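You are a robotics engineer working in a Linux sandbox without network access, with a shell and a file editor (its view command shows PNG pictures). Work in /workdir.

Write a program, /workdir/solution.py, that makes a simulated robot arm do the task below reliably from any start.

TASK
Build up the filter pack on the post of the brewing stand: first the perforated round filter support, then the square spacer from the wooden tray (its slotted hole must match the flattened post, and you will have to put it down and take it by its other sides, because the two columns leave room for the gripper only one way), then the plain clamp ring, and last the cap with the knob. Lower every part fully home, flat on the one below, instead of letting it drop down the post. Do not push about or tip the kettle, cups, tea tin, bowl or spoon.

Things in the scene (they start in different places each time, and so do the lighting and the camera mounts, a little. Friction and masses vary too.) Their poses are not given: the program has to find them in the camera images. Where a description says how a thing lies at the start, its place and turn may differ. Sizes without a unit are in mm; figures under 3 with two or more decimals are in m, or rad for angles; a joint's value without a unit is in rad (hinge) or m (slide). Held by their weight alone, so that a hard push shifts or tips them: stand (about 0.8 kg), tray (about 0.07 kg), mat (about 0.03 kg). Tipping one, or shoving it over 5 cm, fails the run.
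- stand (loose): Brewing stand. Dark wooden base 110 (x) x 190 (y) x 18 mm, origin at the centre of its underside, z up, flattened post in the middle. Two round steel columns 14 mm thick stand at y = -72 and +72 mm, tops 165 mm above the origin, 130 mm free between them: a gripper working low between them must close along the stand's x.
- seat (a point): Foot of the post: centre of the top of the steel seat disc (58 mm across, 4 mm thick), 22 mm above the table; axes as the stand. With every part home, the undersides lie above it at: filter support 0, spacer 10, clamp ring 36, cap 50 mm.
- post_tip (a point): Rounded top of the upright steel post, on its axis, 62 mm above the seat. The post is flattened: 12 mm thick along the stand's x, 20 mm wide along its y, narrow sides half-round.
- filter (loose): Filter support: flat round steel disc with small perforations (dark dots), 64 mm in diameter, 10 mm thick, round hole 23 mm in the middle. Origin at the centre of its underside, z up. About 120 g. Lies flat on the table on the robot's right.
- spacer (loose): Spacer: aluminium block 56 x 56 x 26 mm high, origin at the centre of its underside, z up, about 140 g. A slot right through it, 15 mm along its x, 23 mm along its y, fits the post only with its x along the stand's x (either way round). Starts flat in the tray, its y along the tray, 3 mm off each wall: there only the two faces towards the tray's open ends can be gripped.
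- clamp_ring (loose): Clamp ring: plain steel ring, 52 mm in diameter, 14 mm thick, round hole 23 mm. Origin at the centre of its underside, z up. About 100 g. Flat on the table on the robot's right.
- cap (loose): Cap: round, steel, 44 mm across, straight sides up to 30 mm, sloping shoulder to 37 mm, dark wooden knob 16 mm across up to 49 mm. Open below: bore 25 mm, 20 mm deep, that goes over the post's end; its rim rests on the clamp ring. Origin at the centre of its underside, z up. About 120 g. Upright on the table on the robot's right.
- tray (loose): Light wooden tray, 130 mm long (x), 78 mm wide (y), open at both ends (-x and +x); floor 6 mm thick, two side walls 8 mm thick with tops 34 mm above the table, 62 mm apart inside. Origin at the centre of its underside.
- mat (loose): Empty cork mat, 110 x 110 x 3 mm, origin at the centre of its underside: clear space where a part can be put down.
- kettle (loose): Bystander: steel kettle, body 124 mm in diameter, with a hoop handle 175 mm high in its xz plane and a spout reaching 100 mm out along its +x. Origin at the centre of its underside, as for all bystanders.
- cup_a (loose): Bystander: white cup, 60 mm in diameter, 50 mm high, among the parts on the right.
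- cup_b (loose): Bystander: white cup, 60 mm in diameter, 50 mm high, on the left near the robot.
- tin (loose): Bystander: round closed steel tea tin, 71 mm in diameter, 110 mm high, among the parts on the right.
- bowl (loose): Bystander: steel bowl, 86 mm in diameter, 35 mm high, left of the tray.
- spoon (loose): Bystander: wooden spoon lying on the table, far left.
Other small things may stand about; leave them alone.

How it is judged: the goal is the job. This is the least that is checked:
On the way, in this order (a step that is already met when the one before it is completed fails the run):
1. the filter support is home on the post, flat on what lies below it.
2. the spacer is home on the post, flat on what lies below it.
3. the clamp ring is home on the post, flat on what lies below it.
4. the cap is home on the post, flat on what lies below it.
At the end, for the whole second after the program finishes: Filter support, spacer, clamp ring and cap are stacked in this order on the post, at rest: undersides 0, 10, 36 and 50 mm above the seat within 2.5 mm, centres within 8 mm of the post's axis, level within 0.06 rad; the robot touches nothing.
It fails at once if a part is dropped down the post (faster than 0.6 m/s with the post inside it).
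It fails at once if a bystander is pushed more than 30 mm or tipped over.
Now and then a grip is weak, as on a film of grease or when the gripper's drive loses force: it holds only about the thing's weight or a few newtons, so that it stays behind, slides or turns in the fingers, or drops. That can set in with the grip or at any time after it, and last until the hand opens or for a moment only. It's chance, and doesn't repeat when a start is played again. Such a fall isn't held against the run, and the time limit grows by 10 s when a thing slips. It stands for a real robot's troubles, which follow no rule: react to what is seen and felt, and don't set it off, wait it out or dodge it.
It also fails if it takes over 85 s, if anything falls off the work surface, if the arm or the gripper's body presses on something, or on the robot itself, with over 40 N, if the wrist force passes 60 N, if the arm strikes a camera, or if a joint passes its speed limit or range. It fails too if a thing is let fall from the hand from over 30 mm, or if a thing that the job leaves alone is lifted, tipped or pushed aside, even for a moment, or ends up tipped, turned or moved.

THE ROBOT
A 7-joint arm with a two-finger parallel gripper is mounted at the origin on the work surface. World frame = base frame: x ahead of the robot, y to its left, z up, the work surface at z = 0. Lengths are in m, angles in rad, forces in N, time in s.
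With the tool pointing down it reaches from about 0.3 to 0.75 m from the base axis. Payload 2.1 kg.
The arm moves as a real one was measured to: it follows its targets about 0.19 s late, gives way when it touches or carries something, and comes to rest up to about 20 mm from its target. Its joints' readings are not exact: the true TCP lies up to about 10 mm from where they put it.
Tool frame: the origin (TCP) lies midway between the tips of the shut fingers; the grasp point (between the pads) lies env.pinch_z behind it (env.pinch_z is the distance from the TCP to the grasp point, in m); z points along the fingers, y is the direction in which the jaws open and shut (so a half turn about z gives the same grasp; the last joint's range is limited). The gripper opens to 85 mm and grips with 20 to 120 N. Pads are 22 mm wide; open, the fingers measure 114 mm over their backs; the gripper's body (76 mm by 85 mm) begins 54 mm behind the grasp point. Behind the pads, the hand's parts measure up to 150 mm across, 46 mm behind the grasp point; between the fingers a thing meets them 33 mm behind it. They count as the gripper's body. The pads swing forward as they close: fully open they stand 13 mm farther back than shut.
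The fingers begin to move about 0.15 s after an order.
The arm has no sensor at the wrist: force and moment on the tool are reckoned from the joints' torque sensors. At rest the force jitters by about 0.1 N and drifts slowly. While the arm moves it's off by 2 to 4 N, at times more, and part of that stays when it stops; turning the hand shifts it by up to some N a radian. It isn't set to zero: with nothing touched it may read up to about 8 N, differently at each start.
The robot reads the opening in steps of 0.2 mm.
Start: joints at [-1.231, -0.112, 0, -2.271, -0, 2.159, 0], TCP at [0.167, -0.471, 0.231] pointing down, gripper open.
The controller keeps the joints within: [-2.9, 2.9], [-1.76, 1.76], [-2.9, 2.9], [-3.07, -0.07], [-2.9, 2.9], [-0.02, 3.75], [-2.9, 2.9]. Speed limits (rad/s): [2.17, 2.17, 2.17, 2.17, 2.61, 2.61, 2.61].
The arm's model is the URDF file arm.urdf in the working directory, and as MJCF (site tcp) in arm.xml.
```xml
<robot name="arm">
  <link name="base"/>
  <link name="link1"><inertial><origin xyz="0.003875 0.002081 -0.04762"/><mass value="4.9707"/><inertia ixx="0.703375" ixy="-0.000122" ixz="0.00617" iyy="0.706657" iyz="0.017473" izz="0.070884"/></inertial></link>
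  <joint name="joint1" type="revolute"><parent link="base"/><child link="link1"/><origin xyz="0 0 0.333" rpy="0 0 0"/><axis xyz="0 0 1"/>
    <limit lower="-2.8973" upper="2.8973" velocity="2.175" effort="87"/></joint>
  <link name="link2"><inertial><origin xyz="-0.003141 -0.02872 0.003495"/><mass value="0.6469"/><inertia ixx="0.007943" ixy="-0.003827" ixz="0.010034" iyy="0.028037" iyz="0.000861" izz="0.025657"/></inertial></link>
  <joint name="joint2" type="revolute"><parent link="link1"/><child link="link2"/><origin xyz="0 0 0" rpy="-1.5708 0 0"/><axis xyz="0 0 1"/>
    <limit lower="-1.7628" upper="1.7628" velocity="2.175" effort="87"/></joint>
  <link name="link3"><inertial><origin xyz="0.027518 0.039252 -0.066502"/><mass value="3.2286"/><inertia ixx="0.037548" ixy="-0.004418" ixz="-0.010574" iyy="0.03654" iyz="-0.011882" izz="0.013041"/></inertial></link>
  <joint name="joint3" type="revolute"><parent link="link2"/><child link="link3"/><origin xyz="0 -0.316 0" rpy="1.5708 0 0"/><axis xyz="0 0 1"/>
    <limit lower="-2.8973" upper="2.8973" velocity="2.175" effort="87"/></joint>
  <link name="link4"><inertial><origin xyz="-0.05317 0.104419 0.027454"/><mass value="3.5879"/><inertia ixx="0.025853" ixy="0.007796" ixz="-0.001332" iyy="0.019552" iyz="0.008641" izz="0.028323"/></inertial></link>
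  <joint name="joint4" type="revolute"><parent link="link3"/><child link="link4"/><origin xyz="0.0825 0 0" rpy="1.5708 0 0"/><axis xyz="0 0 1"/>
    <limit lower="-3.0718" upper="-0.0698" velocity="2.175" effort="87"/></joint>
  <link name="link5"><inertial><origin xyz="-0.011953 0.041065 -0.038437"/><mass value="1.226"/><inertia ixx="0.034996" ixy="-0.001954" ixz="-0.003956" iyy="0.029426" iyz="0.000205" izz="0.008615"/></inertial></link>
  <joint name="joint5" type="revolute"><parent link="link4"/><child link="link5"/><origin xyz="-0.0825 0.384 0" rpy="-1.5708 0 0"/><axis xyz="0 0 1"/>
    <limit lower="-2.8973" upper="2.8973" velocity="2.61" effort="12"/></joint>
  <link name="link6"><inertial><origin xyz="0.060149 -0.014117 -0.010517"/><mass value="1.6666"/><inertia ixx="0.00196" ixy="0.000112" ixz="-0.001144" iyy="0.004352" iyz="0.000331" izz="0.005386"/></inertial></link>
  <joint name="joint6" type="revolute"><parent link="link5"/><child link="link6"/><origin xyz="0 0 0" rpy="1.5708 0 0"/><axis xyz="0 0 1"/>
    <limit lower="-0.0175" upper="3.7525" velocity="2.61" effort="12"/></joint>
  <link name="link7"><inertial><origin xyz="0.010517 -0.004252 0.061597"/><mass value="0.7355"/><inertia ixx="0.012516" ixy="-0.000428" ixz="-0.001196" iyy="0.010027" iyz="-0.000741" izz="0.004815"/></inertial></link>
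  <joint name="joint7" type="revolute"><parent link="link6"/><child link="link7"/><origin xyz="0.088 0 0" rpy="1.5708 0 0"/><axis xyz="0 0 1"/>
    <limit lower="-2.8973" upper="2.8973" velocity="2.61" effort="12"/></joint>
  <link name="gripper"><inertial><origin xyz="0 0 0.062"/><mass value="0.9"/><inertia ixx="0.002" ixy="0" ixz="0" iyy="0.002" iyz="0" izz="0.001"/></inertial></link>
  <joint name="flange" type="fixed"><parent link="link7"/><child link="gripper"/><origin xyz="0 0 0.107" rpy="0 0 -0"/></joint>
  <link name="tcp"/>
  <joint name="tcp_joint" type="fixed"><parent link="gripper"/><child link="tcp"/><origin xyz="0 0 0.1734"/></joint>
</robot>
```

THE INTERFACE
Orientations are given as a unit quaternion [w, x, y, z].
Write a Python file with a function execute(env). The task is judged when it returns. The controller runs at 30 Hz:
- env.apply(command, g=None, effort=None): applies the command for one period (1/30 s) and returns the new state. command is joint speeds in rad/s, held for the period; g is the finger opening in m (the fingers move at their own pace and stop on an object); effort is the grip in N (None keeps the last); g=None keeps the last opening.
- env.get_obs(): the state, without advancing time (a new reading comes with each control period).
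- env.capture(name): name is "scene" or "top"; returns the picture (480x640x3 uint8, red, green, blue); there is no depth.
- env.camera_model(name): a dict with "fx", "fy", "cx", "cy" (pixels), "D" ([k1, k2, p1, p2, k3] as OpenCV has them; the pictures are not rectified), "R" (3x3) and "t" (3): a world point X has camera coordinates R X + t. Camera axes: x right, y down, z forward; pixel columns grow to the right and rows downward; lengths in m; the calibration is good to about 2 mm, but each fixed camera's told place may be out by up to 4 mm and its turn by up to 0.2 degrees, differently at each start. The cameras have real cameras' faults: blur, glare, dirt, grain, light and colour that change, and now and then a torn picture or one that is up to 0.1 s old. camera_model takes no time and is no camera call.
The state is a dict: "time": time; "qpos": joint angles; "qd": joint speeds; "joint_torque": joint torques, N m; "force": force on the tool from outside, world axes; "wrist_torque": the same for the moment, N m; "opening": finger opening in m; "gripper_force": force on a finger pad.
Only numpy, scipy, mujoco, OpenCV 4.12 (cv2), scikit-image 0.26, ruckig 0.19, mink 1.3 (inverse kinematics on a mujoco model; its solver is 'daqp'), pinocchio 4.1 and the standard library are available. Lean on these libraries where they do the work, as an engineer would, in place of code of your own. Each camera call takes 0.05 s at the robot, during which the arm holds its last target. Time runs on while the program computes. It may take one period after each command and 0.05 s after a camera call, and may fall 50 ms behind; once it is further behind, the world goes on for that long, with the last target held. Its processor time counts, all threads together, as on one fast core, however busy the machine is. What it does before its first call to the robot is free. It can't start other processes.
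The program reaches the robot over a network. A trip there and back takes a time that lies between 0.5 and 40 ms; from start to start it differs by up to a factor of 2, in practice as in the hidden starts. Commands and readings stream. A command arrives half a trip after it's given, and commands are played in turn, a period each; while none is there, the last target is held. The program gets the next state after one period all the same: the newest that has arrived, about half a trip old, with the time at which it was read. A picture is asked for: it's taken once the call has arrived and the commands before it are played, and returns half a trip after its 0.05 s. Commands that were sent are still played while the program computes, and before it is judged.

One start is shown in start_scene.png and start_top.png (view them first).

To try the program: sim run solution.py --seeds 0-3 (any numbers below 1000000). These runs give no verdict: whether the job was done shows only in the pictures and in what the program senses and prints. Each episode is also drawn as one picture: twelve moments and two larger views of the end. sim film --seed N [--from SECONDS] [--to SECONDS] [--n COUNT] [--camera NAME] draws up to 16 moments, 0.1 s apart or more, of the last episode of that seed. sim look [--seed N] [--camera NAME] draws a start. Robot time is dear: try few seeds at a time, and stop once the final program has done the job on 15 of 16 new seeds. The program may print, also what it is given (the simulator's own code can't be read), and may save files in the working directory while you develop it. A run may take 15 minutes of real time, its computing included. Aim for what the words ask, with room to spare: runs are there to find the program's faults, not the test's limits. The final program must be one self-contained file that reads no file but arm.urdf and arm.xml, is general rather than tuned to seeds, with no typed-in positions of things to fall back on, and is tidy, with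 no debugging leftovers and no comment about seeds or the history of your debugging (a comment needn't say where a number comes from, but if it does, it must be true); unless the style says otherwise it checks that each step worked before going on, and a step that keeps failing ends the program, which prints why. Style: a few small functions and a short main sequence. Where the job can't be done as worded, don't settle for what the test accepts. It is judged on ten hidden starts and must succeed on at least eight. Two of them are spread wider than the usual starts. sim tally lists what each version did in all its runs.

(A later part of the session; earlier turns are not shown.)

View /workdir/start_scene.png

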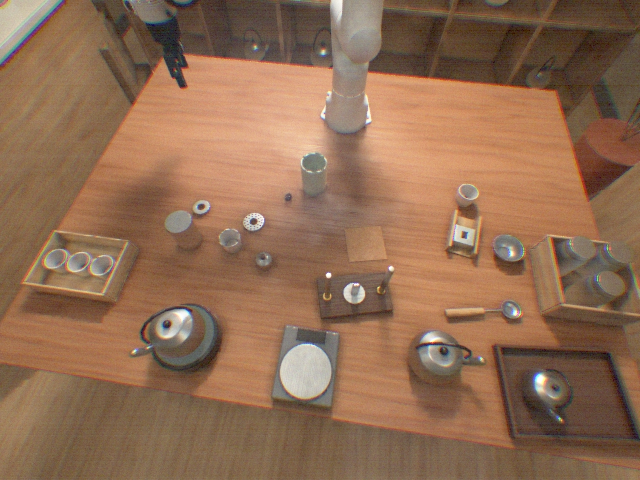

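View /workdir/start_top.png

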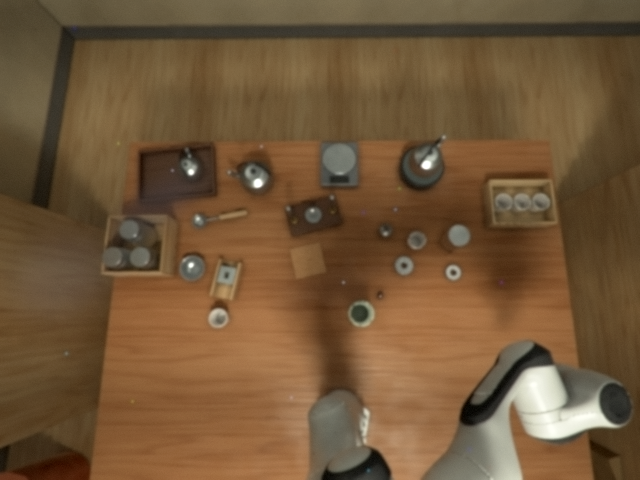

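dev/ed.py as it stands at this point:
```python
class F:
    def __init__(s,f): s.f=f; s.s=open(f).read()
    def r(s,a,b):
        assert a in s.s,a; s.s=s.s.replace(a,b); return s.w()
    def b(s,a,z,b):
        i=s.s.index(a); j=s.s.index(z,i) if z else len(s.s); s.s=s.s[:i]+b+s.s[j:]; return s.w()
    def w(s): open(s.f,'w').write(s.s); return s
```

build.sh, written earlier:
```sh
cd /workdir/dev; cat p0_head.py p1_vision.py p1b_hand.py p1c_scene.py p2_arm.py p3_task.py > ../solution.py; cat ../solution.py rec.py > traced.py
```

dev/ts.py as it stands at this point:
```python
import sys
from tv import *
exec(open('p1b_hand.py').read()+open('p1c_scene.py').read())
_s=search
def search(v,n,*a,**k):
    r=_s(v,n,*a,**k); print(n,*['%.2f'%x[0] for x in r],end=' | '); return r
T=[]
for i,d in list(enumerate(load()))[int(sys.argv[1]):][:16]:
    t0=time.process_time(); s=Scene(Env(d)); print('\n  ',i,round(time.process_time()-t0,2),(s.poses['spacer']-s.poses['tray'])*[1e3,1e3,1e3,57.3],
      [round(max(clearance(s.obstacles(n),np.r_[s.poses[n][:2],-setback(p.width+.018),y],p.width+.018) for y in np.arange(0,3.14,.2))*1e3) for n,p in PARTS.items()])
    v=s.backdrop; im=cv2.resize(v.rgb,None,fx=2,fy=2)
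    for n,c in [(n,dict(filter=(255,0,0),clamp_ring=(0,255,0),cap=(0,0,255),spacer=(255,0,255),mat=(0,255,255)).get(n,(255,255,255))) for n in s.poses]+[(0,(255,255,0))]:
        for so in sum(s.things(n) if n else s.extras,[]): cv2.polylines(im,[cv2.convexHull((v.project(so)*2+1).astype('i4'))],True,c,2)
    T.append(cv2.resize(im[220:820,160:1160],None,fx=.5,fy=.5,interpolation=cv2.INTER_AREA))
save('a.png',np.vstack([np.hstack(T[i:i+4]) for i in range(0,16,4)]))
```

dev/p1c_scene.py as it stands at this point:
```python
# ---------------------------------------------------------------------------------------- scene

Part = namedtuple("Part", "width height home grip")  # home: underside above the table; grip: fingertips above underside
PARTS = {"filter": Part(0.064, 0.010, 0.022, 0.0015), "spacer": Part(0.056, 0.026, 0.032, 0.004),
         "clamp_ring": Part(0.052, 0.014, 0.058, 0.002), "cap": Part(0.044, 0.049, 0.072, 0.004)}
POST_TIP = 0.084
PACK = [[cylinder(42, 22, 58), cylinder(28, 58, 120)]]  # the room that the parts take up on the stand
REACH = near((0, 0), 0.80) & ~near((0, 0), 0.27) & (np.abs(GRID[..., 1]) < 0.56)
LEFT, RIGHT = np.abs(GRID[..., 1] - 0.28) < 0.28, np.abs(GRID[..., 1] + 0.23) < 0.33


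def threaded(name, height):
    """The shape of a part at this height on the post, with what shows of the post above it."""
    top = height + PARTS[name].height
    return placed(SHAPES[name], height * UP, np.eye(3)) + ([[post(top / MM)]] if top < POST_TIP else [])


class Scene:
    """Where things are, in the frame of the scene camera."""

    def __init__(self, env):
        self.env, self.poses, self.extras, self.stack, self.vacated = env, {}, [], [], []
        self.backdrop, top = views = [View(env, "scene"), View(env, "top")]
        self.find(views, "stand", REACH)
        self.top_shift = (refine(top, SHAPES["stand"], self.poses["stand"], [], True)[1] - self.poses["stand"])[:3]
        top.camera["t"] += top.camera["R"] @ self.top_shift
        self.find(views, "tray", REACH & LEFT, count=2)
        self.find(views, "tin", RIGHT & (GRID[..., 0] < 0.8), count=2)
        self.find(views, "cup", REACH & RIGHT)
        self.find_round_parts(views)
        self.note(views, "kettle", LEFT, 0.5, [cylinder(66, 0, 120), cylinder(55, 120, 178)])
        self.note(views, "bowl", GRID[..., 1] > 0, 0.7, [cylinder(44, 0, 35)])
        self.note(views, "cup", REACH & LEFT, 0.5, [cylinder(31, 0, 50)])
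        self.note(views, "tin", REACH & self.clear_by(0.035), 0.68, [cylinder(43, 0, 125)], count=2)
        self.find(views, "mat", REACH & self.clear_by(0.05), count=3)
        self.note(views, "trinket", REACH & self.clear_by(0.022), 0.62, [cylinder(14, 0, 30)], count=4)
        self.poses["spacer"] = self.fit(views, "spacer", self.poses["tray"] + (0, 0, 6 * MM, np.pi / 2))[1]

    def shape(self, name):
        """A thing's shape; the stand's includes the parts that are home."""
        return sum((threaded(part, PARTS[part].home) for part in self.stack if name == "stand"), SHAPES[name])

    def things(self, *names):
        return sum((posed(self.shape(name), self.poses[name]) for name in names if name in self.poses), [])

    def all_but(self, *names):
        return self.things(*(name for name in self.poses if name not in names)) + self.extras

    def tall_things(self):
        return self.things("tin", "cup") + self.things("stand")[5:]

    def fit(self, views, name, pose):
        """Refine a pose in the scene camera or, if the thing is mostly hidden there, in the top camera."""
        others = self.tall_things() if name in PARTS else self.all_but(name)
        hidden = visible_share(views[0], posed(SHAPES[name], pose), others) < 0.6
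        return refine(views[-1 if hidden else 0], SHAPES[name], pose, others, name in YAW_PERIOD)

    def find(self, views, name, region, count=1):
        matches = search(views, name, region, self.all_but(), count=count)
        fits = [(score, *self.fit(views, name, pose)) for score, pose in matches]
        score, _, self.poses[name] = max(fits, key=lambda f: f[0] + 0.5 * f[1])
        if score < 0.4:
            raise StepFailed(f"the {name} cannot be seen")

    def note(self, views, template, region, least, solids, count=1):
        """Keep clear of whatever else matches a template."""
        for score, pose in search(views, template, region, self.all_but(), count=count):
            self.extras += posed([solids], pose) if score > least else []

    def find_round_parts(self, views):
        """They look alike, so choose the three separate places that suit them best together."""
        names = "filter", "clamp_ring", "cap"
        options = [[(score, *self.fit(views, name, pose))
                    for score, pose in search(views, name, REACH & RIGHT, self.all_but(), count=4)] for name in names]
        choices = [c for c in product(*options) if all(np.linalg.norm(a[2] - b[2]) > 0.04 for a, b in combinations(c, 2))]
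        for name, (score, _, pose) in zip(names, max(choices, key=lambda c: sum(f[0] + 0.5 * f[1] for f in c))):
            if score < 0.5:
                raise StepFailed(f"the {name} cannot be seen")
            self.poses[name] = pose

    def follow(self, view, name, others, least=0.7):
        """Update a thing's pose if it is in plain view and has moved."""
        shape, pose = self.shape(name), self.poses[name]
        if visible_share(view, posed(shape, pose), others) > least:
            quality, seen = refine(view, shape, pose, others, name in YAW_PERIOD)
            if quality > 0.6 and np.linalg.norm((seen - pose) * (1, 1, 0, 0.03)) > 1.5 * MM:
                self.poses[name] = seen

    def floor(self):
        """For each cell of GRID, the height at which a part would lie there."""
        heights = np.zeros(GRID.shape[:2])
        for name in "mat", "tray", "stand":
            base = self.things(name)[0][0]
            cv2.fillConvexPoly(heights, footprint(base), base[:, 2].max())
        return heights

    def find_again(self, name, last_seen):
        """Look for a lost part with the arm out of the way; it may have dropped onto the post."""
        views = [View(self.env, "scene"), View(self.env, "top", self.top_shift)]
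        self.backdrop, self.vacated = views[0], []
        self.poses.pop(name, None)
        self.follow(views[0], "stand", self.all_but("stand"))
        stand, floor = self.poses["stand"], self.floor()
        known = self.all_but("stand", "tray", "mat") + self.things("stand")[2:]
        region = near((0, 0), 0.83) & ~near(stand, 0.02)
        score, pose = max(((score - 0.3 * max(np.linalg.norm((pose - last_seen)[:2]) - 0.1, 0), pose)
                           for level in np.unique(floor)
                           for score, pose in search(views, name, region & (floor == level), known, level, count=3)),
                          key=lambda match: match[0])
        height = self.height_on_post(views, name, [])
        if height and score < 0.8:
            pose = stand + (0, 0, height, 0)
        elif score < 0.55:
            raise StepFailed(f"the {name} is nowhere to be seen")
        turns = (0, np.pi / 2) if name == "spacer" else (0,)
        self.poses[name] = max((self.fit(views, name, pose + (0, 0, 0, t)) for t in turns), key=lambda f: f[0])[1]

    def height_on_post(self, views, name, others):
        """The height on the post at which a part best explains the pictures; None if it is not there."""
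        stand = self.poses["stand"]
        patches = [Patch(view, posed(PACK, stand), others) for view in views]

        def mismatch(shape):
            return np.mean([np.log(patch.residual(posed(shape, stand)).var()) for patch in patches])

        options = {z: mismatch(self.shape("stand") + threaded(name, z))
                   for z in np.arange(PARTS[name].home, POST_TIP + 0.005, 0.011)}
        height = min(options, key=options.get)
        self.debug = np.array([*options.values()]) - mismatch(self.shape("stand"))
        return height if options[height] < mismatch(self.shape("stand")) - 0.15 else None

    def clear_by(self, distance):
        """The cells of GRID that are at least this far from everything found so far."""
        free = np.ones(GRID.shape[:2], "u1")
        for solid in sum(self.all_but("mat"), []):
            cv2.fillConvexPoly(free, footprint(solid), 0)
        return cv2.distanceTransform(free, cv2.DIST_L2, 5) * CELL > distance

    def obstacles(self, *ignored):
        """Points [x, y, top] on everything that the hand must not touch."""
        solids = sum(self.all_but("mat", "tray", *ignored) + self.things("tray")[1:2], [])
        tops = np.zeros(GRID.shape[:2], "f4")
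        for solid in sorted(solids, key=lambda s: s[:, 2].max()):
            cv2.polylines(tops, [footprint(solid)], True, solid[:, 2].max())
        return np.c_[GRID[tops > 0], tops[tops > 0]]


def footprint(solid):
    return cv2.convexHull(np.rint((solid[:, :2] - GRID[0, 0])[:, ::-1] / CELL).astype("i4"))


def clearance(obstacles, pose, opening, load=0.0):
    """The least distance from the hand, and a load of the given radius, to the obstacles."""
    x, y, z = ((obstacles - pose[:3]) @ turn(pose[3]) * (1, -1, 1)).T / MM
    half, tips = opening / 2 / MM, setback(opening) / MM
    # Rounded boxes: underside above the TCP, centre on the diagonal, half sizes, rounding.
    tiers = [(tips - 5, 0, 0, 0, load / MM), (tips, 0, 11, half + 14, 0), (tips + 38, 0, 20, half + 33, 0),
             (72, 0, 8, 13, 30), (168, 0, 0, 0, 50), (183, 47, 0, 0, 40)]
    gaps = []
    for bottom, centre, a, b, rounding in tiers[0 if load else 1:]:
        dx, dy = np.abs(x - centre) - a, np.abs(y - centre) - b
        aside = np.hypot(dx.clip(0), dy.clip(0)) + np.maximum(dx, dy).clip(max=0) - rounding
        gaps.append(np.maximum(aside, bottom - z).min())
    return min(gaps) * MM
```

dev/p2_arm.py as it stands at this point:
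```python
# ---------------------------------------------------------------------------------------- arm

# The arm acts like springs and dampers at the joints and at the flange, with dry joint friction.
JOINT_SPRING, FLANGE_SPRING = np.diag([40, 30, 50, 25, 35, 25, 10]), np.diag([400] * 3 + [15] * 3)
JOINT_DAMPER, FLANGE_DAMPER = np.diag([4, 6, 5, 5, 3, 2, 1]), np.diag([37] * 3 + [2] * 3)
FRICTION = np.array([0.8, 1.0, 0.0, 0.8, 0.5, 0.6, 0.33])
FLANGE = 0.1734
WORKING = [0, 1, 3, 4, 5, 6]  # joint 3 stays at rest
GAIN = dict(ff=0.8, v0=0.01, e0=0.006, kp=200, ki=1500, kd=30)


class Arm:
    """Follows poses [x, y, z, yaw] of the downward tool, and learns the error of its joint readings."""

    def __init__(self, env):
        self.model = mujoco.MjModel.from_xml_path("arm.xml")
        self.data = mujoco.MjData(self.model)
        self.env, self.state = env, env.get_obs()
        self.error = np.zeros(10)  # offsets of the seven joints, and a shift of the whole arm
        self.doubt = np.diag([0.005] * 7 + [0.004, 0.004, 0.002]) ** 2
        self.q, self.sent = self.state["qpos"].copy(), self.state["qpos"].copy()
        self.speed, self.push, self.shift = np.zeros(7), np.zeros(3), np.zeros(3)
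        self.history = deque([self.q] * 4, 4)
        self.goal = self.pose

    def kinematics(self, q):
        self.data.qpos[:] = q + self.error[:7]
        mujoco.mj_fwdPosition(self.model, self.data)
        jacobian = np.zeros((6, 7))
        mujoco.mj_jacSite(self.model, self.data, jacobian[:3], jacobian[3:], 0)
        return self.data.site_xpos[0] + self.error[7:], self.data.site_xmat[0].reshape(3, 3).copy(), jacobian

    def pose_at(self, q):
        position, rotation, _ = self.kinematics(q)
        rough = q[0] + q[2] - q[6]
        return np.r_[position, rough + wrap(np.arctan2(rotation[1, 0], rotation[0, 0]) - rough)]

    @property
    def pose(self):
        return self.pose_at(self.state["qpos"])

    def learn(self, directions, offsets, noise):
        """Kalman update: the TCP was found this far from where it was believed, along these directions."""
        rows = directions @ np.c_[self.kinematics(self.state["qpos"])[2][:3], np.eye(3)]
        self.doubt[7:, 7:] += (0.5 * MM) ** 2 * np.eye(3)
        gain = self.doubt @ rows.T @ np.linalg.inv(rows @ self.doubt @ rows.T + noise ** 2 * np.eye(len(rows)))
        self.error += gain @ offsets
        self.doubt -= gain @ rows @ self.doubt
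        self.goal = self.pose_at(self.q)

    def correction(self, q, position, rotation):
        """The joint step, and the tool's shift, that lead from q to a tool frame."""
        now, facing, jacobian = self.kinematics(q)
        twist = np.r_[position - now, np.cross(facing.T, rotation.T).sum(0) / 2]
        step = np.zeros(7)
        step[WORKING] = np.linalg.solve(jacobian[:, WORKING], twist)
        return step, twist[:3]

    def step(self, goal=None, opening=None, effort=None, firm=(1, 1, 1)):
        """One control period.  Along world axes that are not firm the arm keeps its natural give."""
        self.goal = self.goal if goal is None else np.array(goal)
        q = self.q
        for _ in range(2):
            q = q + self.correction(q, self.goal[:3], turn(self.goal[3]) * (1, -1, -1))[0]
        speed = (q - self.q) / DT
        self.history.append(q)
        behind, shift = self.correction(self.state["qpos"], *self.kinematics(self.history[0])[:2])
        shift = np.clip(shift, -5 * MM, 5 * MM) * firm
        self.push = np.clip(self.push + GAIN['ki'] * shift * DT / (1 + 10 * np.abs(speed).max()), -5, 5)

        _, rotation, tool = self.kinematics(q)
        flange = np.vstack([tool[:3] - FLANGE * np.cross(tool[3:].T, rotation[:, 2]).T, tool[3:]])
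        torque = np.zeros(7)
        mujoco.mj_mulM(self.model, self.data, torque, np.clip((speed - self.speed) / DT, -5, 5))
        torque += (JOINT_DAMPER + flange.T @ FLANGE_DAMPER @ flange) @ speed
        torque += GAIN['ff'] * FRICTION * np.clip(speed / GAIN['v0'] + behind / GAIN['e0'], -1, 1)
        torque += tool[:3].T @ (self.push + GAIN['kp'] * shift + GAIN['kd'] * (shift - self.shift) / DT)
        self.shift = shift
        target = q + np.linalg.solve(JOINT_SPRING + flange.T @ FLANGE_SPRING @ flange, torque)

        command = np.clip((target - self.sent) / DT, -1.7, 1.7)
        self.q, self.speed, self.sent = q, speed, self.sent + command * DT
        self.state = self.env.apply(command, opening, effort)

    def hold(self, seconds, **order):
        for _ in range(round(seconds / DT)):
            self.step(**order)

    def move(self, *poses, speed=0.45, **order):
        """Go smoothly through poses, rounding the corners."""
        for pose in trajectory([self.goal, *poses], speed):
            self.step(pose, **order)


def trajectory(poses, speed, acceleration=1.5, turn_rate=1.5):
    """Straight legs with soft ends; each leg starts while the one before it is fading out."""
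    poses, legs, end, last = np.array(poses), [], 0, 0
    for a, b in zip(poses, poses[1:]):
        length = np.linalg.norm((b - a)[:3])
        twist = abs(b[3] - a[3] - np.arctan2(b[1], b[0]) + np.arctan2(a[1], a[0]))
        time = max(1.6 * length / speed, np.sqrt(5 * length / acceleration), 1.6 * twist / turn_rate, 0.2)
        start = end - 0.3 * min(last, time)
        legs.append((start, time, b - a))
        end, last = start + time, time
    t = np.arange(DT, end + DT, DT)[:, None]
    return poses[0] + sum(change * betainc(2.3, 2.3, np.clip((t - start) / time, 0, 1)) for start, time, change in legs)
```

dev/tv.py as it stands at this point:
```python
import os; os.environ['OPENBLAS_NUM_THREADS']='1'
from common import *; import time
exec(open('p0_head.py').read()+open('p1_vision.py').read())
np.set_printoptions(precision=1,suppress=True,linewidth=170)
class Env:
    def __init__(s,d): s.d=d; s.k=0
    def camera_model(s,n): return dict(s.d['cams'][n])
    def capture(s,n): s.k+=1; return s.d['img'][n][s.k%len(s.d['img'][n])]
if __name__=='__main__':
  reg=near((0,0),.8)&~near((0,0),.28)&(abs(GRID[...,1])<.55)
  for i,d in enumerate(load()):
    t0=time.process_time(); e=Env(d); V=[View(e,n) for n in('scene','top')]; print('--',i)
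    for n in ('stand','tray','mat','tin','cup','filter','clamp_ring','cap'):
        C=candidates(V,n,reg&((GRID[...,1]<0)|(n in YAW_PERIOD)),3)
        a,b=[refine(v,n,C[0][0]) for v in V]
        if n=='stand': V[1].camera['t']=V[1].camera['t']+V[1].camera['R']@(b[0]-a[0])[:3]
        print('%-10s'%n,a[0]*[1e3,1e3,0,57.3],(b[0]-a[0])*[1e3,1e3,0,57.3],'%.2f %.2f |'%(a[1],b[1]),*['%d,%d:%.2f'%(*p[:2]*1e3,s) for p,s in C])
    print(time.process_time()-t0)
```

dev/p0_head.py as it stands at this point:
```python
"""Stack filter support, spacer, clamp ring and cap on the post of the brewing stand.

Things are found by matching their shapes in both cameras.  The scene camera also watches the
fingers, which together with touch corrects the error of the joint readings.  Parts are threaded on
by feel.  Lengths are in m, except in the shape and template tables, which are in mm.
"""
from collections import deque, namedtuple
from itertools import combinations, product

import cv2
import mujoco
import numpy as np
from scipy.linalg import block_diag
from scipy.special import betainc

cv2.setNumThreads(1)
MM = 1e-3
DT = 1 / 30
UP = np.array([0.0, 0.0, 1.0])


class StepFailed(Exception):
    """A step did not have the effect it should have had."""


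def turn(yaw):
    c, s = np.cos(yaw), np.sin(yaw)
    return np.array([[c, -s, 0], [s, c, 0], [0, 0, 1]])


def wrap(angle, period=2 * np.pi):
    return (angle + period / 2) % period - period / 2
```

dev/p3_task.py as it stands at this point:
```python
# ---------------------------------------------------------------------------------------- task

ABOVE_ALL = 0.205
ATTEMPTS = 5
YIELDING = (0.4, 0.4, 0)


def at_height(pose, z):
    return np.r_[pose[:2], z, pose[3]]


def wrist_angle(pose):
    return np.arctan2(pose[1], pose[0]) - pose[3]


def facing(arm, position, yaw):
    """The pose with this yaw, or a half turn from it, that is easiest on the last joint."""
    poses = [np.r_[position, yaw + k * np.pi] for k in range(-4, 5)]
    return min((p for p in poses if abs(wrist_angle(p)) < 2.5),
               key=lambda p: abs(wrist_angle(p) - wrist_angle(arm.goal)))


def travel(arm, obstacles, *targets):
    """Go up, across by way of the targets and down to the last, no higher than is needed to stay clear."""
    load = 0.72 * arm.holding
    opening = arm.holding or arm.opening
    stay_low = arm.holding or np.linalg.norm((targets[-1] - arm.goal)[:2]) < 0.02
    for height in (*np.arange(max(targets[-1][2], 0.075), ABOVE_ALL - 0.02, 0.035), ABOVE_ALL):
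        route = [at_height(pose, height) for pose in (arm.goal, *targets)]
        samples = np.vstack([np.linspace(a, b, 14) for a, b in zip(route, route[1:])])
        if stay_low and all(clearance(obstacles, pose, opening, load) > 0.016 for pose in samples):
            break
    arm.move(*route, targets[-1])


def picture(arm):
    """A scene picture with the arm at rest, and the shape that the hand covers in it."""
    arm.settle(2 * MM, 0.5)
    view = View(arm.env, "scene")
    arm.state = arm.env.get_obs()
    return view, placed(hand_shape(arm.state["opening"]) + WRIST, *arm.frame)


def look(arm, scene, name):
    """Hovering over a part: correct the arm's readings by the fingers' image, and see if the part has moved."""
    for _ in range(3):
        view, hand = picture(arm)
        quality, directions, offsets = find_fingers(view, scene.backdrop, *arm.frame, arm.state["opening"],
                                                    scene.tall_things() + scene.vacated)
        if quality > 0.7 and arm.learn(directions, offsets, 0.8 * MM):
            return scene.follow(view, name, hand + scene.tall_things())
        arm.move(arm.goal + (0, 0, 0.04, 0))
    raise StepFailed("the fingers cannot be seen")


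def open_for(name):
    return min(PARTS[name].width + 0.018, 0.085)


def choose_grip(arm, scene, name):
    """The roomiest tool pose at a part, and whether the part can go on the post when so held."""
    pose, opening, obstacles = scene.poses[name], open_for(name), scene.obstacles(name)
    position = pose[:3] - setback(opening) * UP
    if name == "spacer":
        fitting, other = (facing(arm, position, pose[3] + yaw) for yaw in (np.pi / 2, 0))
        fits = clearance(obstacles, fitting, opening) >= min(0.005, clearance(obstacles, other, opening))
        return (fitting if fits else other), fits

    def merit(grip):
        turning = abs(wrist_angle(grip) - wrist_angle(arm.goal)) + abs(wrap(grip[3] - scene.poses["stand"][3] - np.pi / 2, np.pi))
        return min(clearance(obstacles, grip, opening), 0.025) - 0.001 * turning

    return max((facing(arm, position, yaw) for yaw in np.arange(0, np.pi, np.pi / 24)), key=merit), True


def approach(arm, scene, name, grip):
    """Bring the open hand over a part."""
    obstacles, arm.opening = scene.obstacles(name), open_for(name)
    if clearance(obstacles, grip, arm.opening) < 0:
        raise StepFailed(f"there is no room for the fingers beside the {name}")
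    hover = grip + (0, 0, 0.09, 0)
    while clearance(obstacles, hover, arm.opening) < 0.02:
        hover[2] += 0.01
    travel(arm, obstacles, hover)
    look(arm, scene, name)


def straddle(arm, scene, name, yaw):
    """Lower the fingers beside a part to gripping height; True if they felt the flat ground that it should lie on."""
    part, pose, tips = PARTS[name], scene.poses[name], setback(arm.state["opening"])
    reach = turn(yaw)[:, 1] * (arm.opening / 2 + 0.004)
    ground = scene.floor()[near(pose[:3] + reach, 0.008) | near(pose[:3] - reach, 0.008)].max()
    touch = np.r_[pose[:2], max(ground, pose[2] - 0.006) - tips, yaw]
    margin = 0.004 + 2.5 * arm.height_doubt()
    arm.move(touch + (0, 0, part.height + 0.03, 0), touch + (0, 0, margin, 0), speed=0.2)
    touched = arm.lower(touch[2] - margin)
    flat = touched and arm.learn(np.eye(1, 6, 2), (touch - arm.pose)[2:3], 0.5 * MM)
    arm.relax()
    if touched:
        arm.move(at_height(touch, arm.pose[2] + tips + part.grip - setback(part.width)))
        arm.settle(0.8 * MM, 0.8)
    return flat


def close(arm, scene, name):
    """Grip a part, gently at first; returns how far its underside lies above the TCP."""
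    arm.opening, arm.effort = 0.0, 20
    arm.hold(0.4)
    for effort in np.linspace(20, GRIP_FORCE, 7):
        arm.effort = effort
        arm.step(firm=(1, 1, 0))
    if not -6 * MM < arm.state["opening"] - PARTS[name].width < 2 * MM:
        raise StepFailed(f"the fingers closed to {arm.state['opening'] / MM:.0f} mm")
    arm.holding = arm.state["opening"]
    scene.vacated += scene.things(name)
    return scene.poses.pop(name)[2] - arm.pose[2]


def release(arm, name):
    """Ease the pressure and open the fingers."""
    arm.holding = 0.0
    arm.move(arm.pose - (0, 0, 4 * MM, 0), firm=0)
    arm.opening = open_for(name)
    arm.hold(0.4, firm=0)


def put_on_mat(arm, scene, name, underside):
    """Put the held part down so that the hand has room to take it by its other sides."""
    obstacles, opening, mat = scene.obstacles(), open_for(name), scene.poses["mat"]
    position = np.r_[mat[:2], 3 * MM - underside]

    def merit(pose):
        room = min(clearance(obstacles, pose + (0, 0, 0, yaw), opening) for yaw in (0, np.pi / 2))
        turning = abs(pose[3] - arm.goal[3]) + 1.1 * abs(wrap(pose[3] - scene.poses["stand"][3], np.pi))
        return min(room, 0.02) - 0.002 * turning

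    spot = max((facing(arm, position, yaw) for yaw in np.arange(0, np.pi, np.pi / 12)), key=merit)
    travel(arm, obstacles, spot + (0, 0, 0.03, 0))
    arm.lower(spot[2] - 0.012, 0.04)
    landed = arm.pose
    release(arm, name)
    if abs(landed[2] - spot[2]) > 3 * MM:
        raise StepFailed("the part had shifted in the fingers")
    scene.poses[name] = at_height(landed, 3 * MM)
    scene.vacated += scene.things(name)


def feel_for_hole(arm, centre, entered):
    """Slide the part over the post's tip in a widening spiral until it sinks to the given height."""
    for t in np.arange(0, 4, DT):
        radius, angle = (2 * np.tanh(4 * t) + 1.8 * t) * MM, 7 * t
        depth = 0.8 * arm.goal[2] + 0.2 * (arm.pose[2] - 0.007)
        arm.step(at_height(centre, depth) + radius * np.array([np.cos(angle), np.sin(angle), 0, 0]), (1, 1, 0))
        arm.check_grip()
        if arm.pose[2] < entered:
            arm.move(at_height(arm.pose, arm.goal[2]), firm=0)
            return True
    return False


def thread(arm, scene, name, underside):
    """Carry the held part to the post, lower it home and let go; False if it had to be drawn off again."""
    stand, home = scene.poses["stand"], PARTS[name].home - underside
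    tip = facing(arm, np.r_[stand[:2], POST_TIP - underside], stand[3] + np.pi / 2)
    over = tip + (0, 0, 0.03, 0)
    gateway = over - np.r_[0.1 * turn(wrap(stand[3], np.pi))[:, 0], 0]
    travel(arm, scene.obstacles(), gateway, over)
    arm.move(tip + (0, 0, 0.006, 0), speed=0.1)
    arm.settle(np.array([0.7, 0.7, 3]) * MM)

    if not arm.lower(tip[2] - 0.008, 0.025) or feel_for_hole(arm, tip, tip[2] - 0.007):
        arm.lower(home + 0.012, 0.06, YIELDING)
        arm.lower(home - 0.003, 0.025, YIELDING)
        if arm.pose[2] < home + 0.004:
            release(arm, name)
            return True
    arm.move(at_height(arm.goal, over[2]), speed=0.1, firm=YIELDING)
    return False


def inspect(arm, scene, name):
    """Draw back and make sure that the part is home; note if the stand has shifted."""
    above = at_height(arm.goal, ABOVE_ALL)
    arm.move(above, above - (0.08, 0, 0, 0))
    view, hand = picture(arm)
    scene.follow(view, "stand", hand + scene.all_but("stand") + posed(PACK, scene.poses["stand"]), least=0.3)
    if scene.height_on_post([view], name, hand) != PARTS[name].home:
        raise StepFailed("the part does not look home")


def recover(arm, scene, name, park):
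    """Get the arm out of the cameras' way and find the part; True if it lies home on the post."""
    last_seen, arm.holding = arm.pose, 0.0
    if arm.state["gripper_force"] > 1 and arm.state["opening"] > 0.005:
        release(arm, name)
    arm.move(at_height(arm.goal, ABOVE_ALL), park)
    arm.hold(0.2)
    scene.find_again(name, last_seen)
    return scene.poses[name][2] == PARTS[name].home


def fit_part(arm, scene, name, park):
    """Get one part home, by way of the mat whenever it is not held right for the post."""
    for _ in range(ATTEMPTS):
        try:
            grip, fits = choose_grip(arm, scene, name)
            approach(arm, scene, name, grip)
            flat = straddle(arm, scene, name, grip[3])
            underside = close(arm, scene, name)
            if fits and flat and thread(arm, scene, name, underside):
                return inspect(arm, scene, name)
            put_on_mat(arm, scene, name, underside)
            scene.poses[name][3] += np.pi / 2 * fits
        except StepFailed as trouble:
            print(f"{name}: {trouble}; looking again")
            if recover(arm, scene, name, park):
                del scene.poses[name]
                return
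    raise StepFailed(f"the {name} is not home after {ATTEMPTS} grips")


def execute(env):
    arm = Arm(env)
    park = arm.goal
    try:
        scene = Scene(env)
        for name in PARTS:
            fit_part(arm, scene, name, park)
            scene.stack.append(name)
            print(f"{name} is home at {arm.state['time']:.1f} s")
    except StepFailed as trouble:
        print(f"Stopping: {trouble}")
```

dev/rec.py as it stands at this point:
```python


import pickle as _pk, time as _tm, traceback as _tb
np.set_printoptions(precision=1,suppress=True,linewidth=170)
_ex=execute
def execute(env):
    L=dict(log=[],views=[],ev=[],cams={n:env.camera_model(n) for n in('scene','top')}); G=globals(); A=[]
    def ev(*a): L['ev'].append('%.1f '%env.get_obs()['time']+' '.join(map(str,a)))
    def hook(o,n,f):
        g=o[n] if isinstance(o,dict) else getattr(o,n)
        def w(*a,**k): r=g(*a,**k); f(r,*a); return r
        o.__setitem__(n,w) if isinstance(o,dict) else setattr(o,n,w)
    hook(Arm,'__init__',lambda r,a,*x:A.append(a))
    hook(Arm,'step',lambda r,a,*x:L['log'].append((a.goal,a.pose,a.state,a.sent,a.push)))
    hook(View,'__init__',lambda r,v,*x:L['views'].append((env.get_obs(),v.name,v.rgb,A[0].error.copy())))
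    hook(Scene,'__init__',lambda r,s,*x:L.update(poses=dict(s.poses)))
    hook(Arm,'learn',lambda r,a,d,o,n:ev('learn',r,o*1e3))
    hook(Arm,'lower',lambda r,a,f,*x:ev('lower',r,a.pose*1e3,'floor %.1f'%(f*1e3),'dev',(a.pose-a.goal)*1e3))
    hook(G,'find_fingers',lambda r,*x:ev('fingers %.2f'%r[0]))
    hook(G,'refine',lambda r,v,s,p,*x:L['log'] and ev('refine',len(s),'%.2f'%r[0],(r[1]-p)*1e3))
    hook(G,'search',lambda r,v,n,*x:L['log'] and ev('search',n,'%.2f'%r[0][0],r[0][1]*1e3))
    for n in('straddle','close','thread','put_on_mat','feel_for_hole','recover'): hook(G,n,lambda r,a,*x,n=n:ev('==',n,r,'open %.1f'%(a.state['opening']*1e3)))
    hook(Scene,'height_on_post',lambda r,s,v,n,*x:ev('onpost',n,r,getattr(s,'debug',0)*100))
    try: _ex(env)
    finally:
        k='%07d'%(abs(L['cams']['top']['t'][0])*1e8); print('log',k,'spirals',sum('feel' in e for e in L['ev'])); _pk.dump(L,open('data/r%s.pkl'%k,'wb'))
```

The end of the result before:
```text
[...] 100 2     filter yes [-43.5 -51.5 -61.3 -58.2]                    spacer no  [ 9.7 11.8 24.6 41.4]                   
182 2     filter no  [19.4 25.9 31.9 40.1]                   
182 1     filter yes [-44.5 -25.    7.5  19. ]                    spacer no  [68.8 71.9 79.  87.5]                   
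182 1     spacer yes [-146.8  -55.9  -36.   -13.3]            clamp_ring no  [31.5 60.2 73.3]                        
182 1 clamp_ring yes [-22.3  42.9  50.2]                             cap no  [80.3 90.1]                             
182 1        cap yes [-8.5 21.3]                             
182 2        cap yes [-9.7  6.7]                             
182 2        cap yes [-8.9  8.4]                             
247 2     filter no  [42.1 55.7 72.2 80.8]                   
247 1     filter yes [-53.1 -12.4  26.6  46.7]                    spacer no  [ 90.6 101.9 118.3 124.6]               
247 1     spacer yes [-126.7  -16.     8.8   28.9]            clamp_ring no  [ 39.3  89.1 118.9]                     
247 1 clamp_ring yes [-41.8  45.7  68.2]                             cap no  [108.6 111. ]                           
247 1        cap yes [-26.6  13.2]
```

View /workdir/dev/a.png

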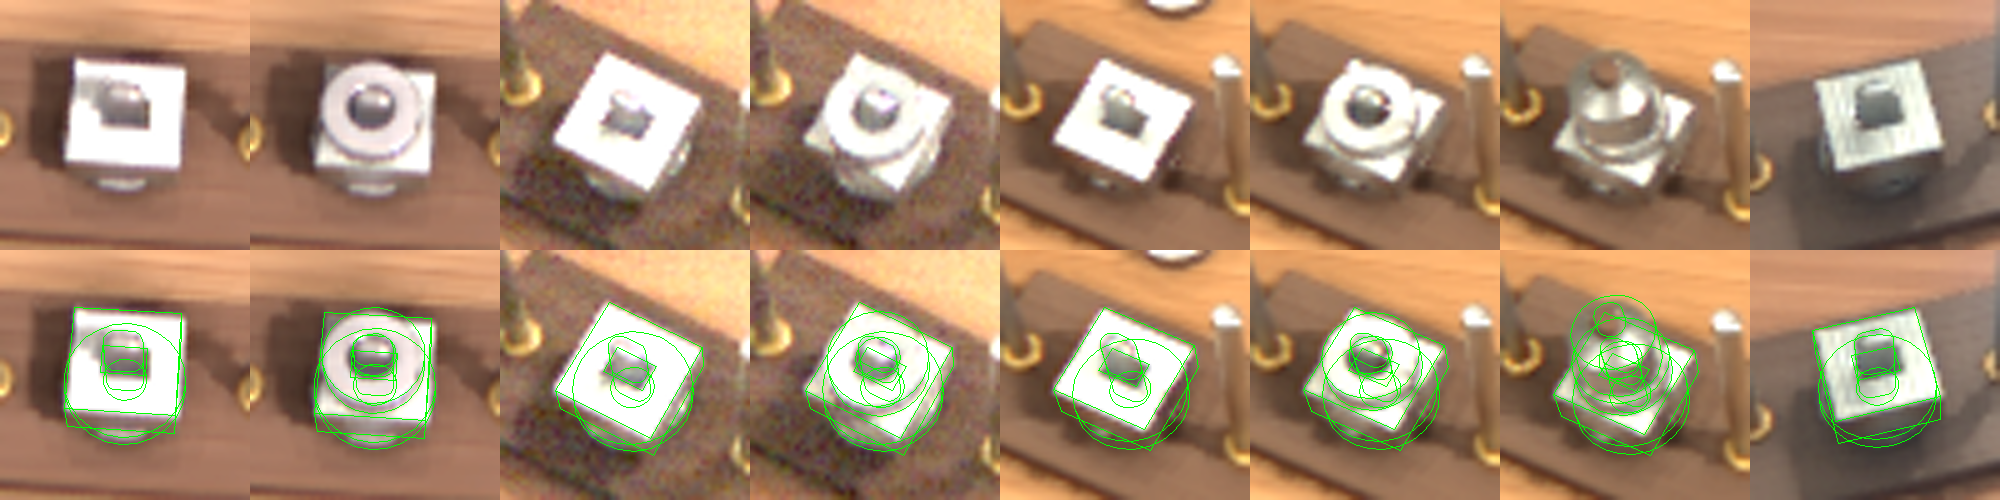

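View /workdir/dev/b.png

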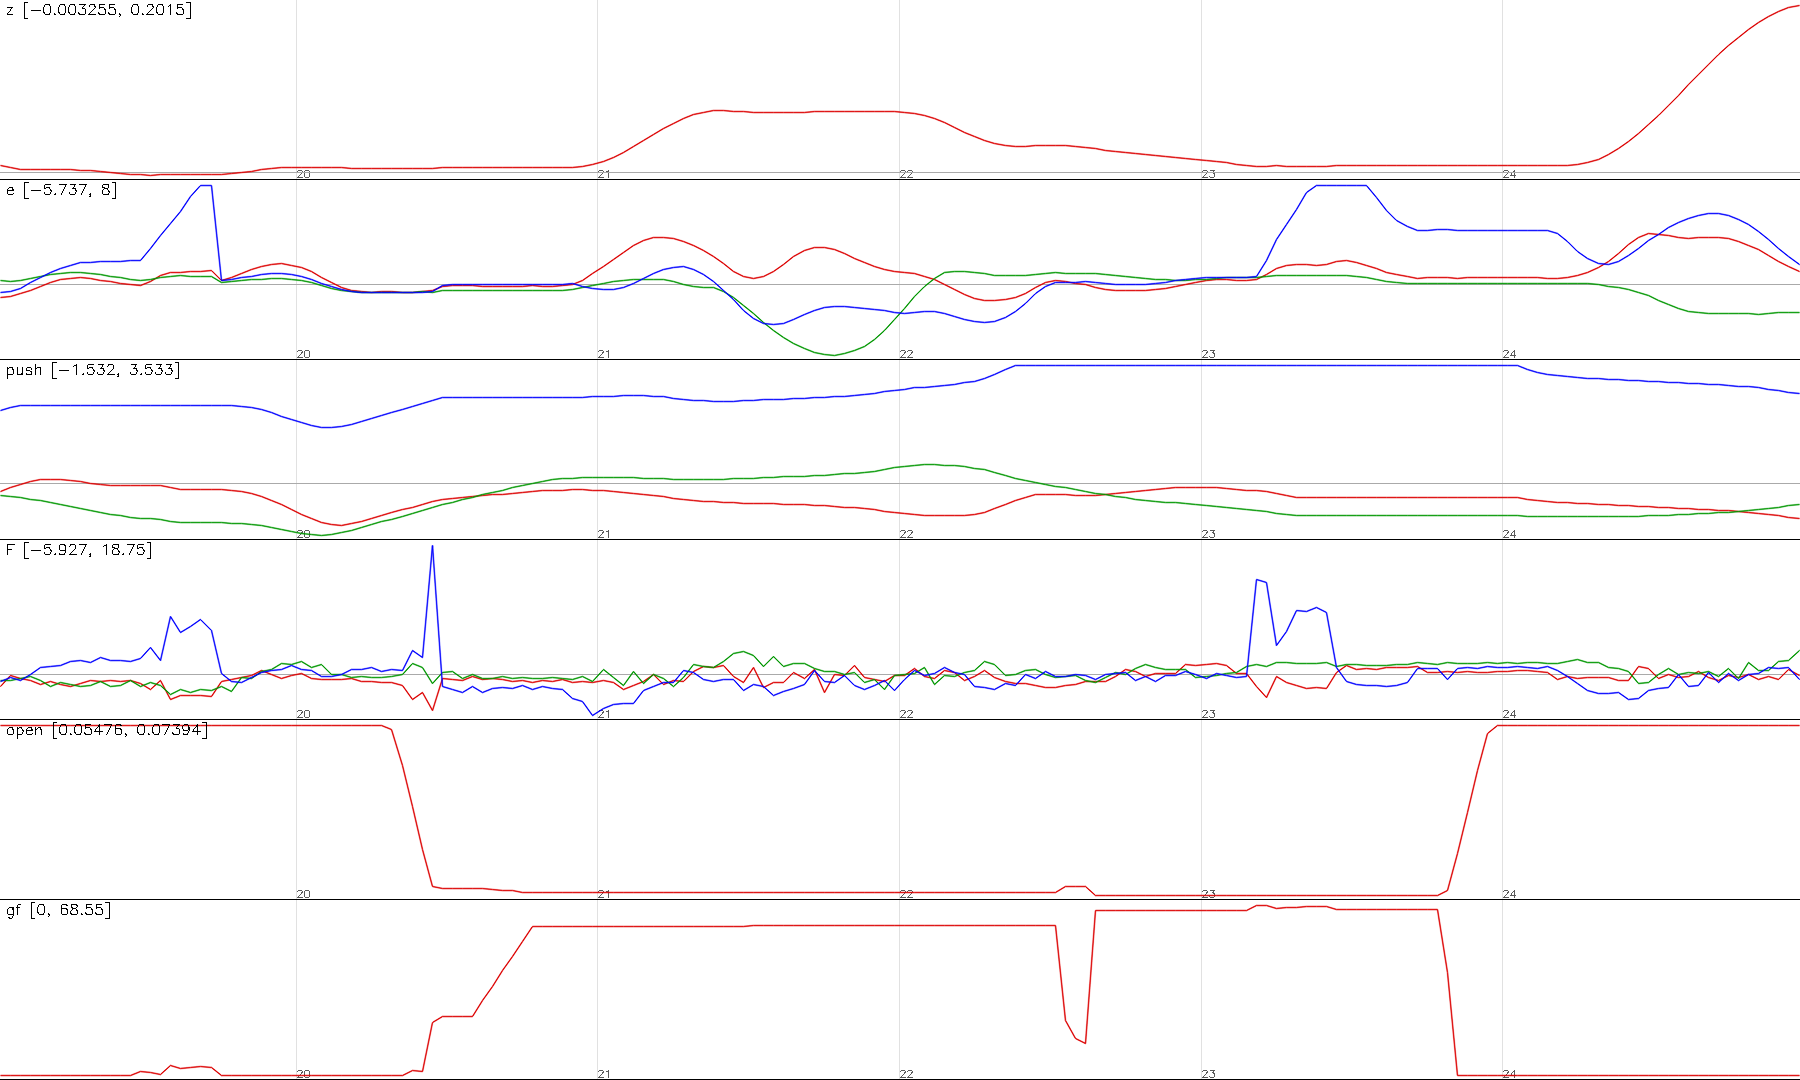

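```bash
cd /workdir/dev; python - <<'E'
from ed import F
s=F('p1c_scene.py')
s.r('''        self.poses["spacer"] = self.fit(views, "spacer", self.poses["tray"] + (0, 0, 6 * MM, np.pi / 2))[1]
''','''        self.poses["spacer"] = self.fit(views, "spacer", self.poses["tray"] + (0, 0, 6 * MM, np.pi / 2))[1]
        self.first_views, self.first_things = views, self.all_but("mat")
''')
s.b("        region = near((0, 0), 0.83)","        score, pose = max","""        region = REACH & ~near(stand, 0.02)
        for score, look_alike in search(self.first_views, name, REACH, self.first_things, count=4):
            region &= ~near(look_alike, 0.025 * (score > 0.55))
""")
s.b("        height = self.height_on_post","        elif score","""        height, evidence = self.on_post(views[0], name, [])
        if evidence > (score - 0.7) * 1.2:
            pose = stand + (0, 0, height, 0)
""")
s.b("    def height_on_post","    def clear_by",'''    def on_post(self, view, name, others):
        """The height on the post at which a part best explains the picture, and by how much better than no part."""
        stand, heights = self.poses["stand"], np.arange(PARTS[name].home, POST_TIP + 0.005, 0.011)
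        patch = Patch(view, posed(PACK, stand), others)
        without, *tried = (np.log(patch.residual(posed(self.shape("stand") + part, stand)).var())
                           for part in [[]] + [threaded(name, z) for z in heights])
        return heights[np.argmin(tried)], without - min(tried)

''')
s.r("near((0, 0), 0.80)","near((0, 0), 0.79)")
a=F('p2_arm.py')
a.r("def joints_for(self, pose):\n        q = self.q\n","def joints_for(self, pose, q):\n").r("self.joints_for(self.goal)","self.joints_for(self.goal, self.q)")
a.r("np.abs(command).max() / 1.8","np.abs(command / TOP_SPEED).max()").r("FLANGE = ","TOP_SPEED = np.array([1.8] * 4 + [2.1] * 3)\nFLANGE = ")
a.b("        index, pace","        self.check_grip()\n\n\ndef traj",'''        if np.any(np.hypot(path[:, 0], path[:, 1]) > reach_at(path[:, 2]) + 0.005):
            raise StepFailed("the way leads out of reach")
        joints = np.array(list(accumulate(path[::3], lambda q, pose: self.joints_for(pose, q), initial=self.q)))
        index, pace = -1.0, 1 / max(1, np.abs(np.diff(joints, axis=0) / (3 * DT * 0.9 * TOP_SPEED)).max())
        while index < len(path) - 1 and pace > 0:
            index += pace
            self.step([np.interp(index, np.arange(len(path)), column) for column in path.T], firm)
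            pace -= 0.1 * self.lost_part()
''')
a.r("def trajectory(",'''def reach_at(height):
    """How far from the base axis the downward tool gets with the elbow still a little bent."""
    return 0.088 + np.sqrt(0.70 ** 2 - (height - 0.053) ** 2)


def trajectory(''').r("turn_rate=1.6","turn_rate=1.8")
F('p0_head.py').r("import combinations","import accumulate, combinations")
t=F('p3_task.py')
t.r("def wrist_angle",'''def raised(pose, z):
    """The pose at another height, drawn in as far as the shorter reach up there demands."""
    return np.r_[pose[:2] * min(1, reach_at(z) / np.hypot(*pose[:2])), z, pose[3]]


def wrist_angle''').r("route = [at_height(","route = [raised(").r("at_height(arm.goal, ABOVE_ALL)","raised(arm.goal, ABOVE_ALL)")
t.r("    stay_low = arm.holding or np.linalg.norm((targets[-1] - arm.goal)[:2]) < 0.02\n","").r("if stay_low and","if arm.holding and")
t.r('''Bring the open hand over a part."""''','''Bring the open hand over a part.  If it has just put the part down, it only has to turn."""''')
t.r("    hover = grip + (0, 0, 0.09, 0)\n","""    if np.linalg.norm((grip - arm.goal)[:3]) < 0.02:
        hover = grip + (0, 0, PARTS[name].height + 0.02, 0)
        return arm.move(at_height(arm.goal, hover[2]), hover)
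    hover = grip + (0, 0, 0.09, 0)
""")
t.r("part.height + 0.03, 0)","part.height + 0.02, 0)")
t.r("            return scene.follow(view, name,","            scene.follow(view, \"stand\", hand + scene.all_but(\"stand\"))\n            return scene.follow(view, name,").r("see if the part has moved","see what has moved")
t.r("arm.opening, arm.effort = 0.0, 20","arm.opening, arm.effort = PARTS[name].width - 0.015, 20")
t.b("    arm.move(arm.pose - (0, 0, 4","def put_on",'''    arm.opening = open_for(name)
    arm.move(at_height(arm.goal, max(arm.goal[2], arm.pose[2] - 4 * MM)), firm=0)
    arm.hold(0.15, firm=0)


''').r("Ease the pressure and open the fingers.","Open the fingers and ease the pressure.").r("    arm.holding = 0.0\n    arm.opening = open_for(name)\n","    arm.holding, arm.opening = 0.0, open_for(name)\n")
t.r("abs(landed[2] - spot[2]) > 3 * MM","abs(landed[2] - spot[2]) > 8 * MM")
t.b("        if arm.pose[2] < home + 0.004","            release","""        if arm.pose[2] > home + 0.0025:
            press_flat(arm)
        if arm.pose[2] < home + 0.012:  # a part that has slid in the fingers gets home before the hand does
""")
t.r("def thread(",'''def press_flat(arm):
    """Press with a loose grip and a slight twisting, so that a part that has turned in the fingers lies down."""
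    arm.effort, start = 20, arm.goal
    for t in np.linspace(0, 1, 24):
        depth = 0.8 * arm.goal[2] + 0.2 * (arm.pose[2] - 0.016)
        arm.step(at_height(start, depth) + (0, 0, 0, 0.04 * np.sin(4 * np.pi * t)), YIELDING)
        arm.check_grip()
    arm.effort = GRIP_FORCE
    arm.move(at_height(start, arm.pose[2] - PRESS), firm=YIELDING)


def thread(''')
t.r('''    if scene.height_on_post([view], name, hand) != PARTS[name].home:''','''    height, evidence = scene.on_post(view, name, hand)
    if height != PARTS[name].home or evidence < -0.2:''')
r=F('rec.py')
r.b("    hook(Scene,'height_on_post'","    try: _ex","    hook(Scene,'on_post',lambda r,s,v,n,*x:ev('onpost',n,'%.3f %.2f'%r))\n").r("'recover')","'recover','press_flat')")
r.r("; _pk.dump","; print('dips',sorted({round(l[2]['time']) for l in L['log'] if l[5] and l[2]['gripper_force']<17}),'post',[e.split()[-1] for e in L['ev'] if 'onpost' in e],'fingers',[e.split()[-1] for e in L['ev'] if 'fingers' in e],'err',A[0].error*1e3); _pk.dump").r("a.sent,a.push)","a.sent,a.push,a.holding)")
E
sh build.sh; cd ..; time sim run dev/traced.py --seeds 4-9
```

```text
seed 4: ran (23.74 s, 2.27 s of it while the program computed)
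  peaks (forces smoothed over 0.04 s; joint_speed as a share of its limit): {'wrist_N': 10.61, 'joint_speed': 0.63}
  printed:
    filter: the part does not look home; looking again
    filter: there is no room for the fingers beside the filter; looking again
    filter: there is no room for the fingers beside the filter; looking again
    filter: there is no room for the fingers beside the filter; looking again
    filter: there is no room for the fingers beside the filter; looking again
    Stopping: the filter is not home after 5 grips
    log 4137516 spirals 0
    dips [] post ['0.56', '0.51', '0.51', '0.51', '0.49', '0.51'] fingers ['0.97'] err [-28.3   1.6  21.9  -0.8  19.   -4.    9.7  -4.2  -1.2   0.5]
seed 5: ran (69.18 s, 1.89 s of it while the program computed)
  peaks (forces smoothed over 0.04 s; joint_speed as a share of its limit): {'wrist_N': 15.62, 'joint_speed': 0.69}
  printed:
    filter: the part slipped out of the fingers; looking again
    filter is home at 25.2 s
    spacer is home at 44.6 s
    clamp_ring is home at 56.5 s
    cap is home at 67.8 s
    log 0023402 spirals 0
    dips [8] post ['-0.46', '0.34', '0.67', '-0.00', '0.03'] fingers ['0.93', '0.93', '0.94', '0.91', '0.91'] err [-18.6   3.4  26.7   0.3  24.7   1.7  16.5  -4.8  -5.4   1. ]
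seed 6: ran (58.54 s, 1.68 s of it while the program computed)
  peaks (forces smoothed over 0.04 s; joint_speed as a share of its limit): {'wrist_N': 13.76, 'joint_speed': 0.69}
  printed:
    filter is home at 14.4 s
    spacer is home at 33.9 s
    clamp_ring is home at 45.7 s
    cap is home at 57.2 s
    log 1512317 spirals 0
    dips [] post ['0.36', '1.24', '0.17', '0.08'] fingers ['0.95', '0.94', '0.95', '0.95'] err [-21.1   3.7  29.6   3.8  25.   -2.4  18.   -2.5  -1.5  -0.1]
seed 7: ran (71.72 s, 2.42 s of it while the program computed)
  peaks (forces smoothed over 0.04 s; joint_speed as a share of its limit): {'wrist_N': 12.55, 'joint_speed': 0.74}
  printed:
    filter is home at 14.8 s
    spacer: the part slipped out of the fingers; looking again
    spacer is home at 45.1 s
    clamp_ring is home at 56.0 s
    cap: the part does not look home; looking again
    cap is home at 69.8 s
    log 4748114 spirals 0
    dips [19, 20] post ['0.51', '-0.83', '0.98', '0.07', '-0.20', '-0.22'] fingers ['0.94', '0.94', '0.93', '0.91', '0.93'] err [-22.6   4.3  27.    2.9  27.3  -1.   21.1  -8.2   3.5   0.6]
seed 8: ran (56.96 s, 1.73 s of it while the program computed)
  peaks (forces smoothed over 0.04 s; joint_speed as a share of its limit): {'wrist_N': 12.78, 'joint_speed': 0.69}
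  printed:
    filter is home at 14.4 s
    spacer is home at 34.4 s
    clamp_ring is home at 44.8 s
    cap is home at 55.6 s
    log 3246961 spirals 0
    dips [29] post ['0.33', '1.06', '-0.01', '0.45'] fingers ['0.88', '0.91', '0.90', '0.94'] err [-22.6   2.5  25.1   2.1  22.2   1.5  25.   -1.4   0.6  -0.5]
seed 9: ran (57.74 s, 1.8 s of it while the program computed)
  peaks (forces smoothed over 0.04 s; joint_speed as a share of its limit): {'wrist_N': 10.72, 'joint_speed': 0.69}
  printed:
    filter is home at 14.3 s
    spacer is home at 33.9 s
    clamp_ring is home at 46.3 s
    cap is home at 56.3 s
    log 1136755 spirals 0
    dips [] post ['0.50', '0.92', '0.14', '0.18'] fingers ['0.93', '0.94', '0.93', '0.88'] err [-20.    4.1  27.2   3.6  28.6  -3.7  20.5  -5.5   1.2   0.5]
seed 4 drawn, picture: /workdir/pics/film_31_4.png
seed 5 drawn, picture: /workdir/pics/film_31_5.png
seed 6 drawn, picture: /workdir/pics/film_31_6.png
seed 7 drawn, picture: /workdir/pics/film_31_7.png
seed 8 drawn, picture: /workdir/pics/film_31_8.png
seed 9 drawn, picture: /workdir/pics/film_31_9.png
6 run

real	3m1.166s
user	0m0.029s
sys	0m0.007s
```

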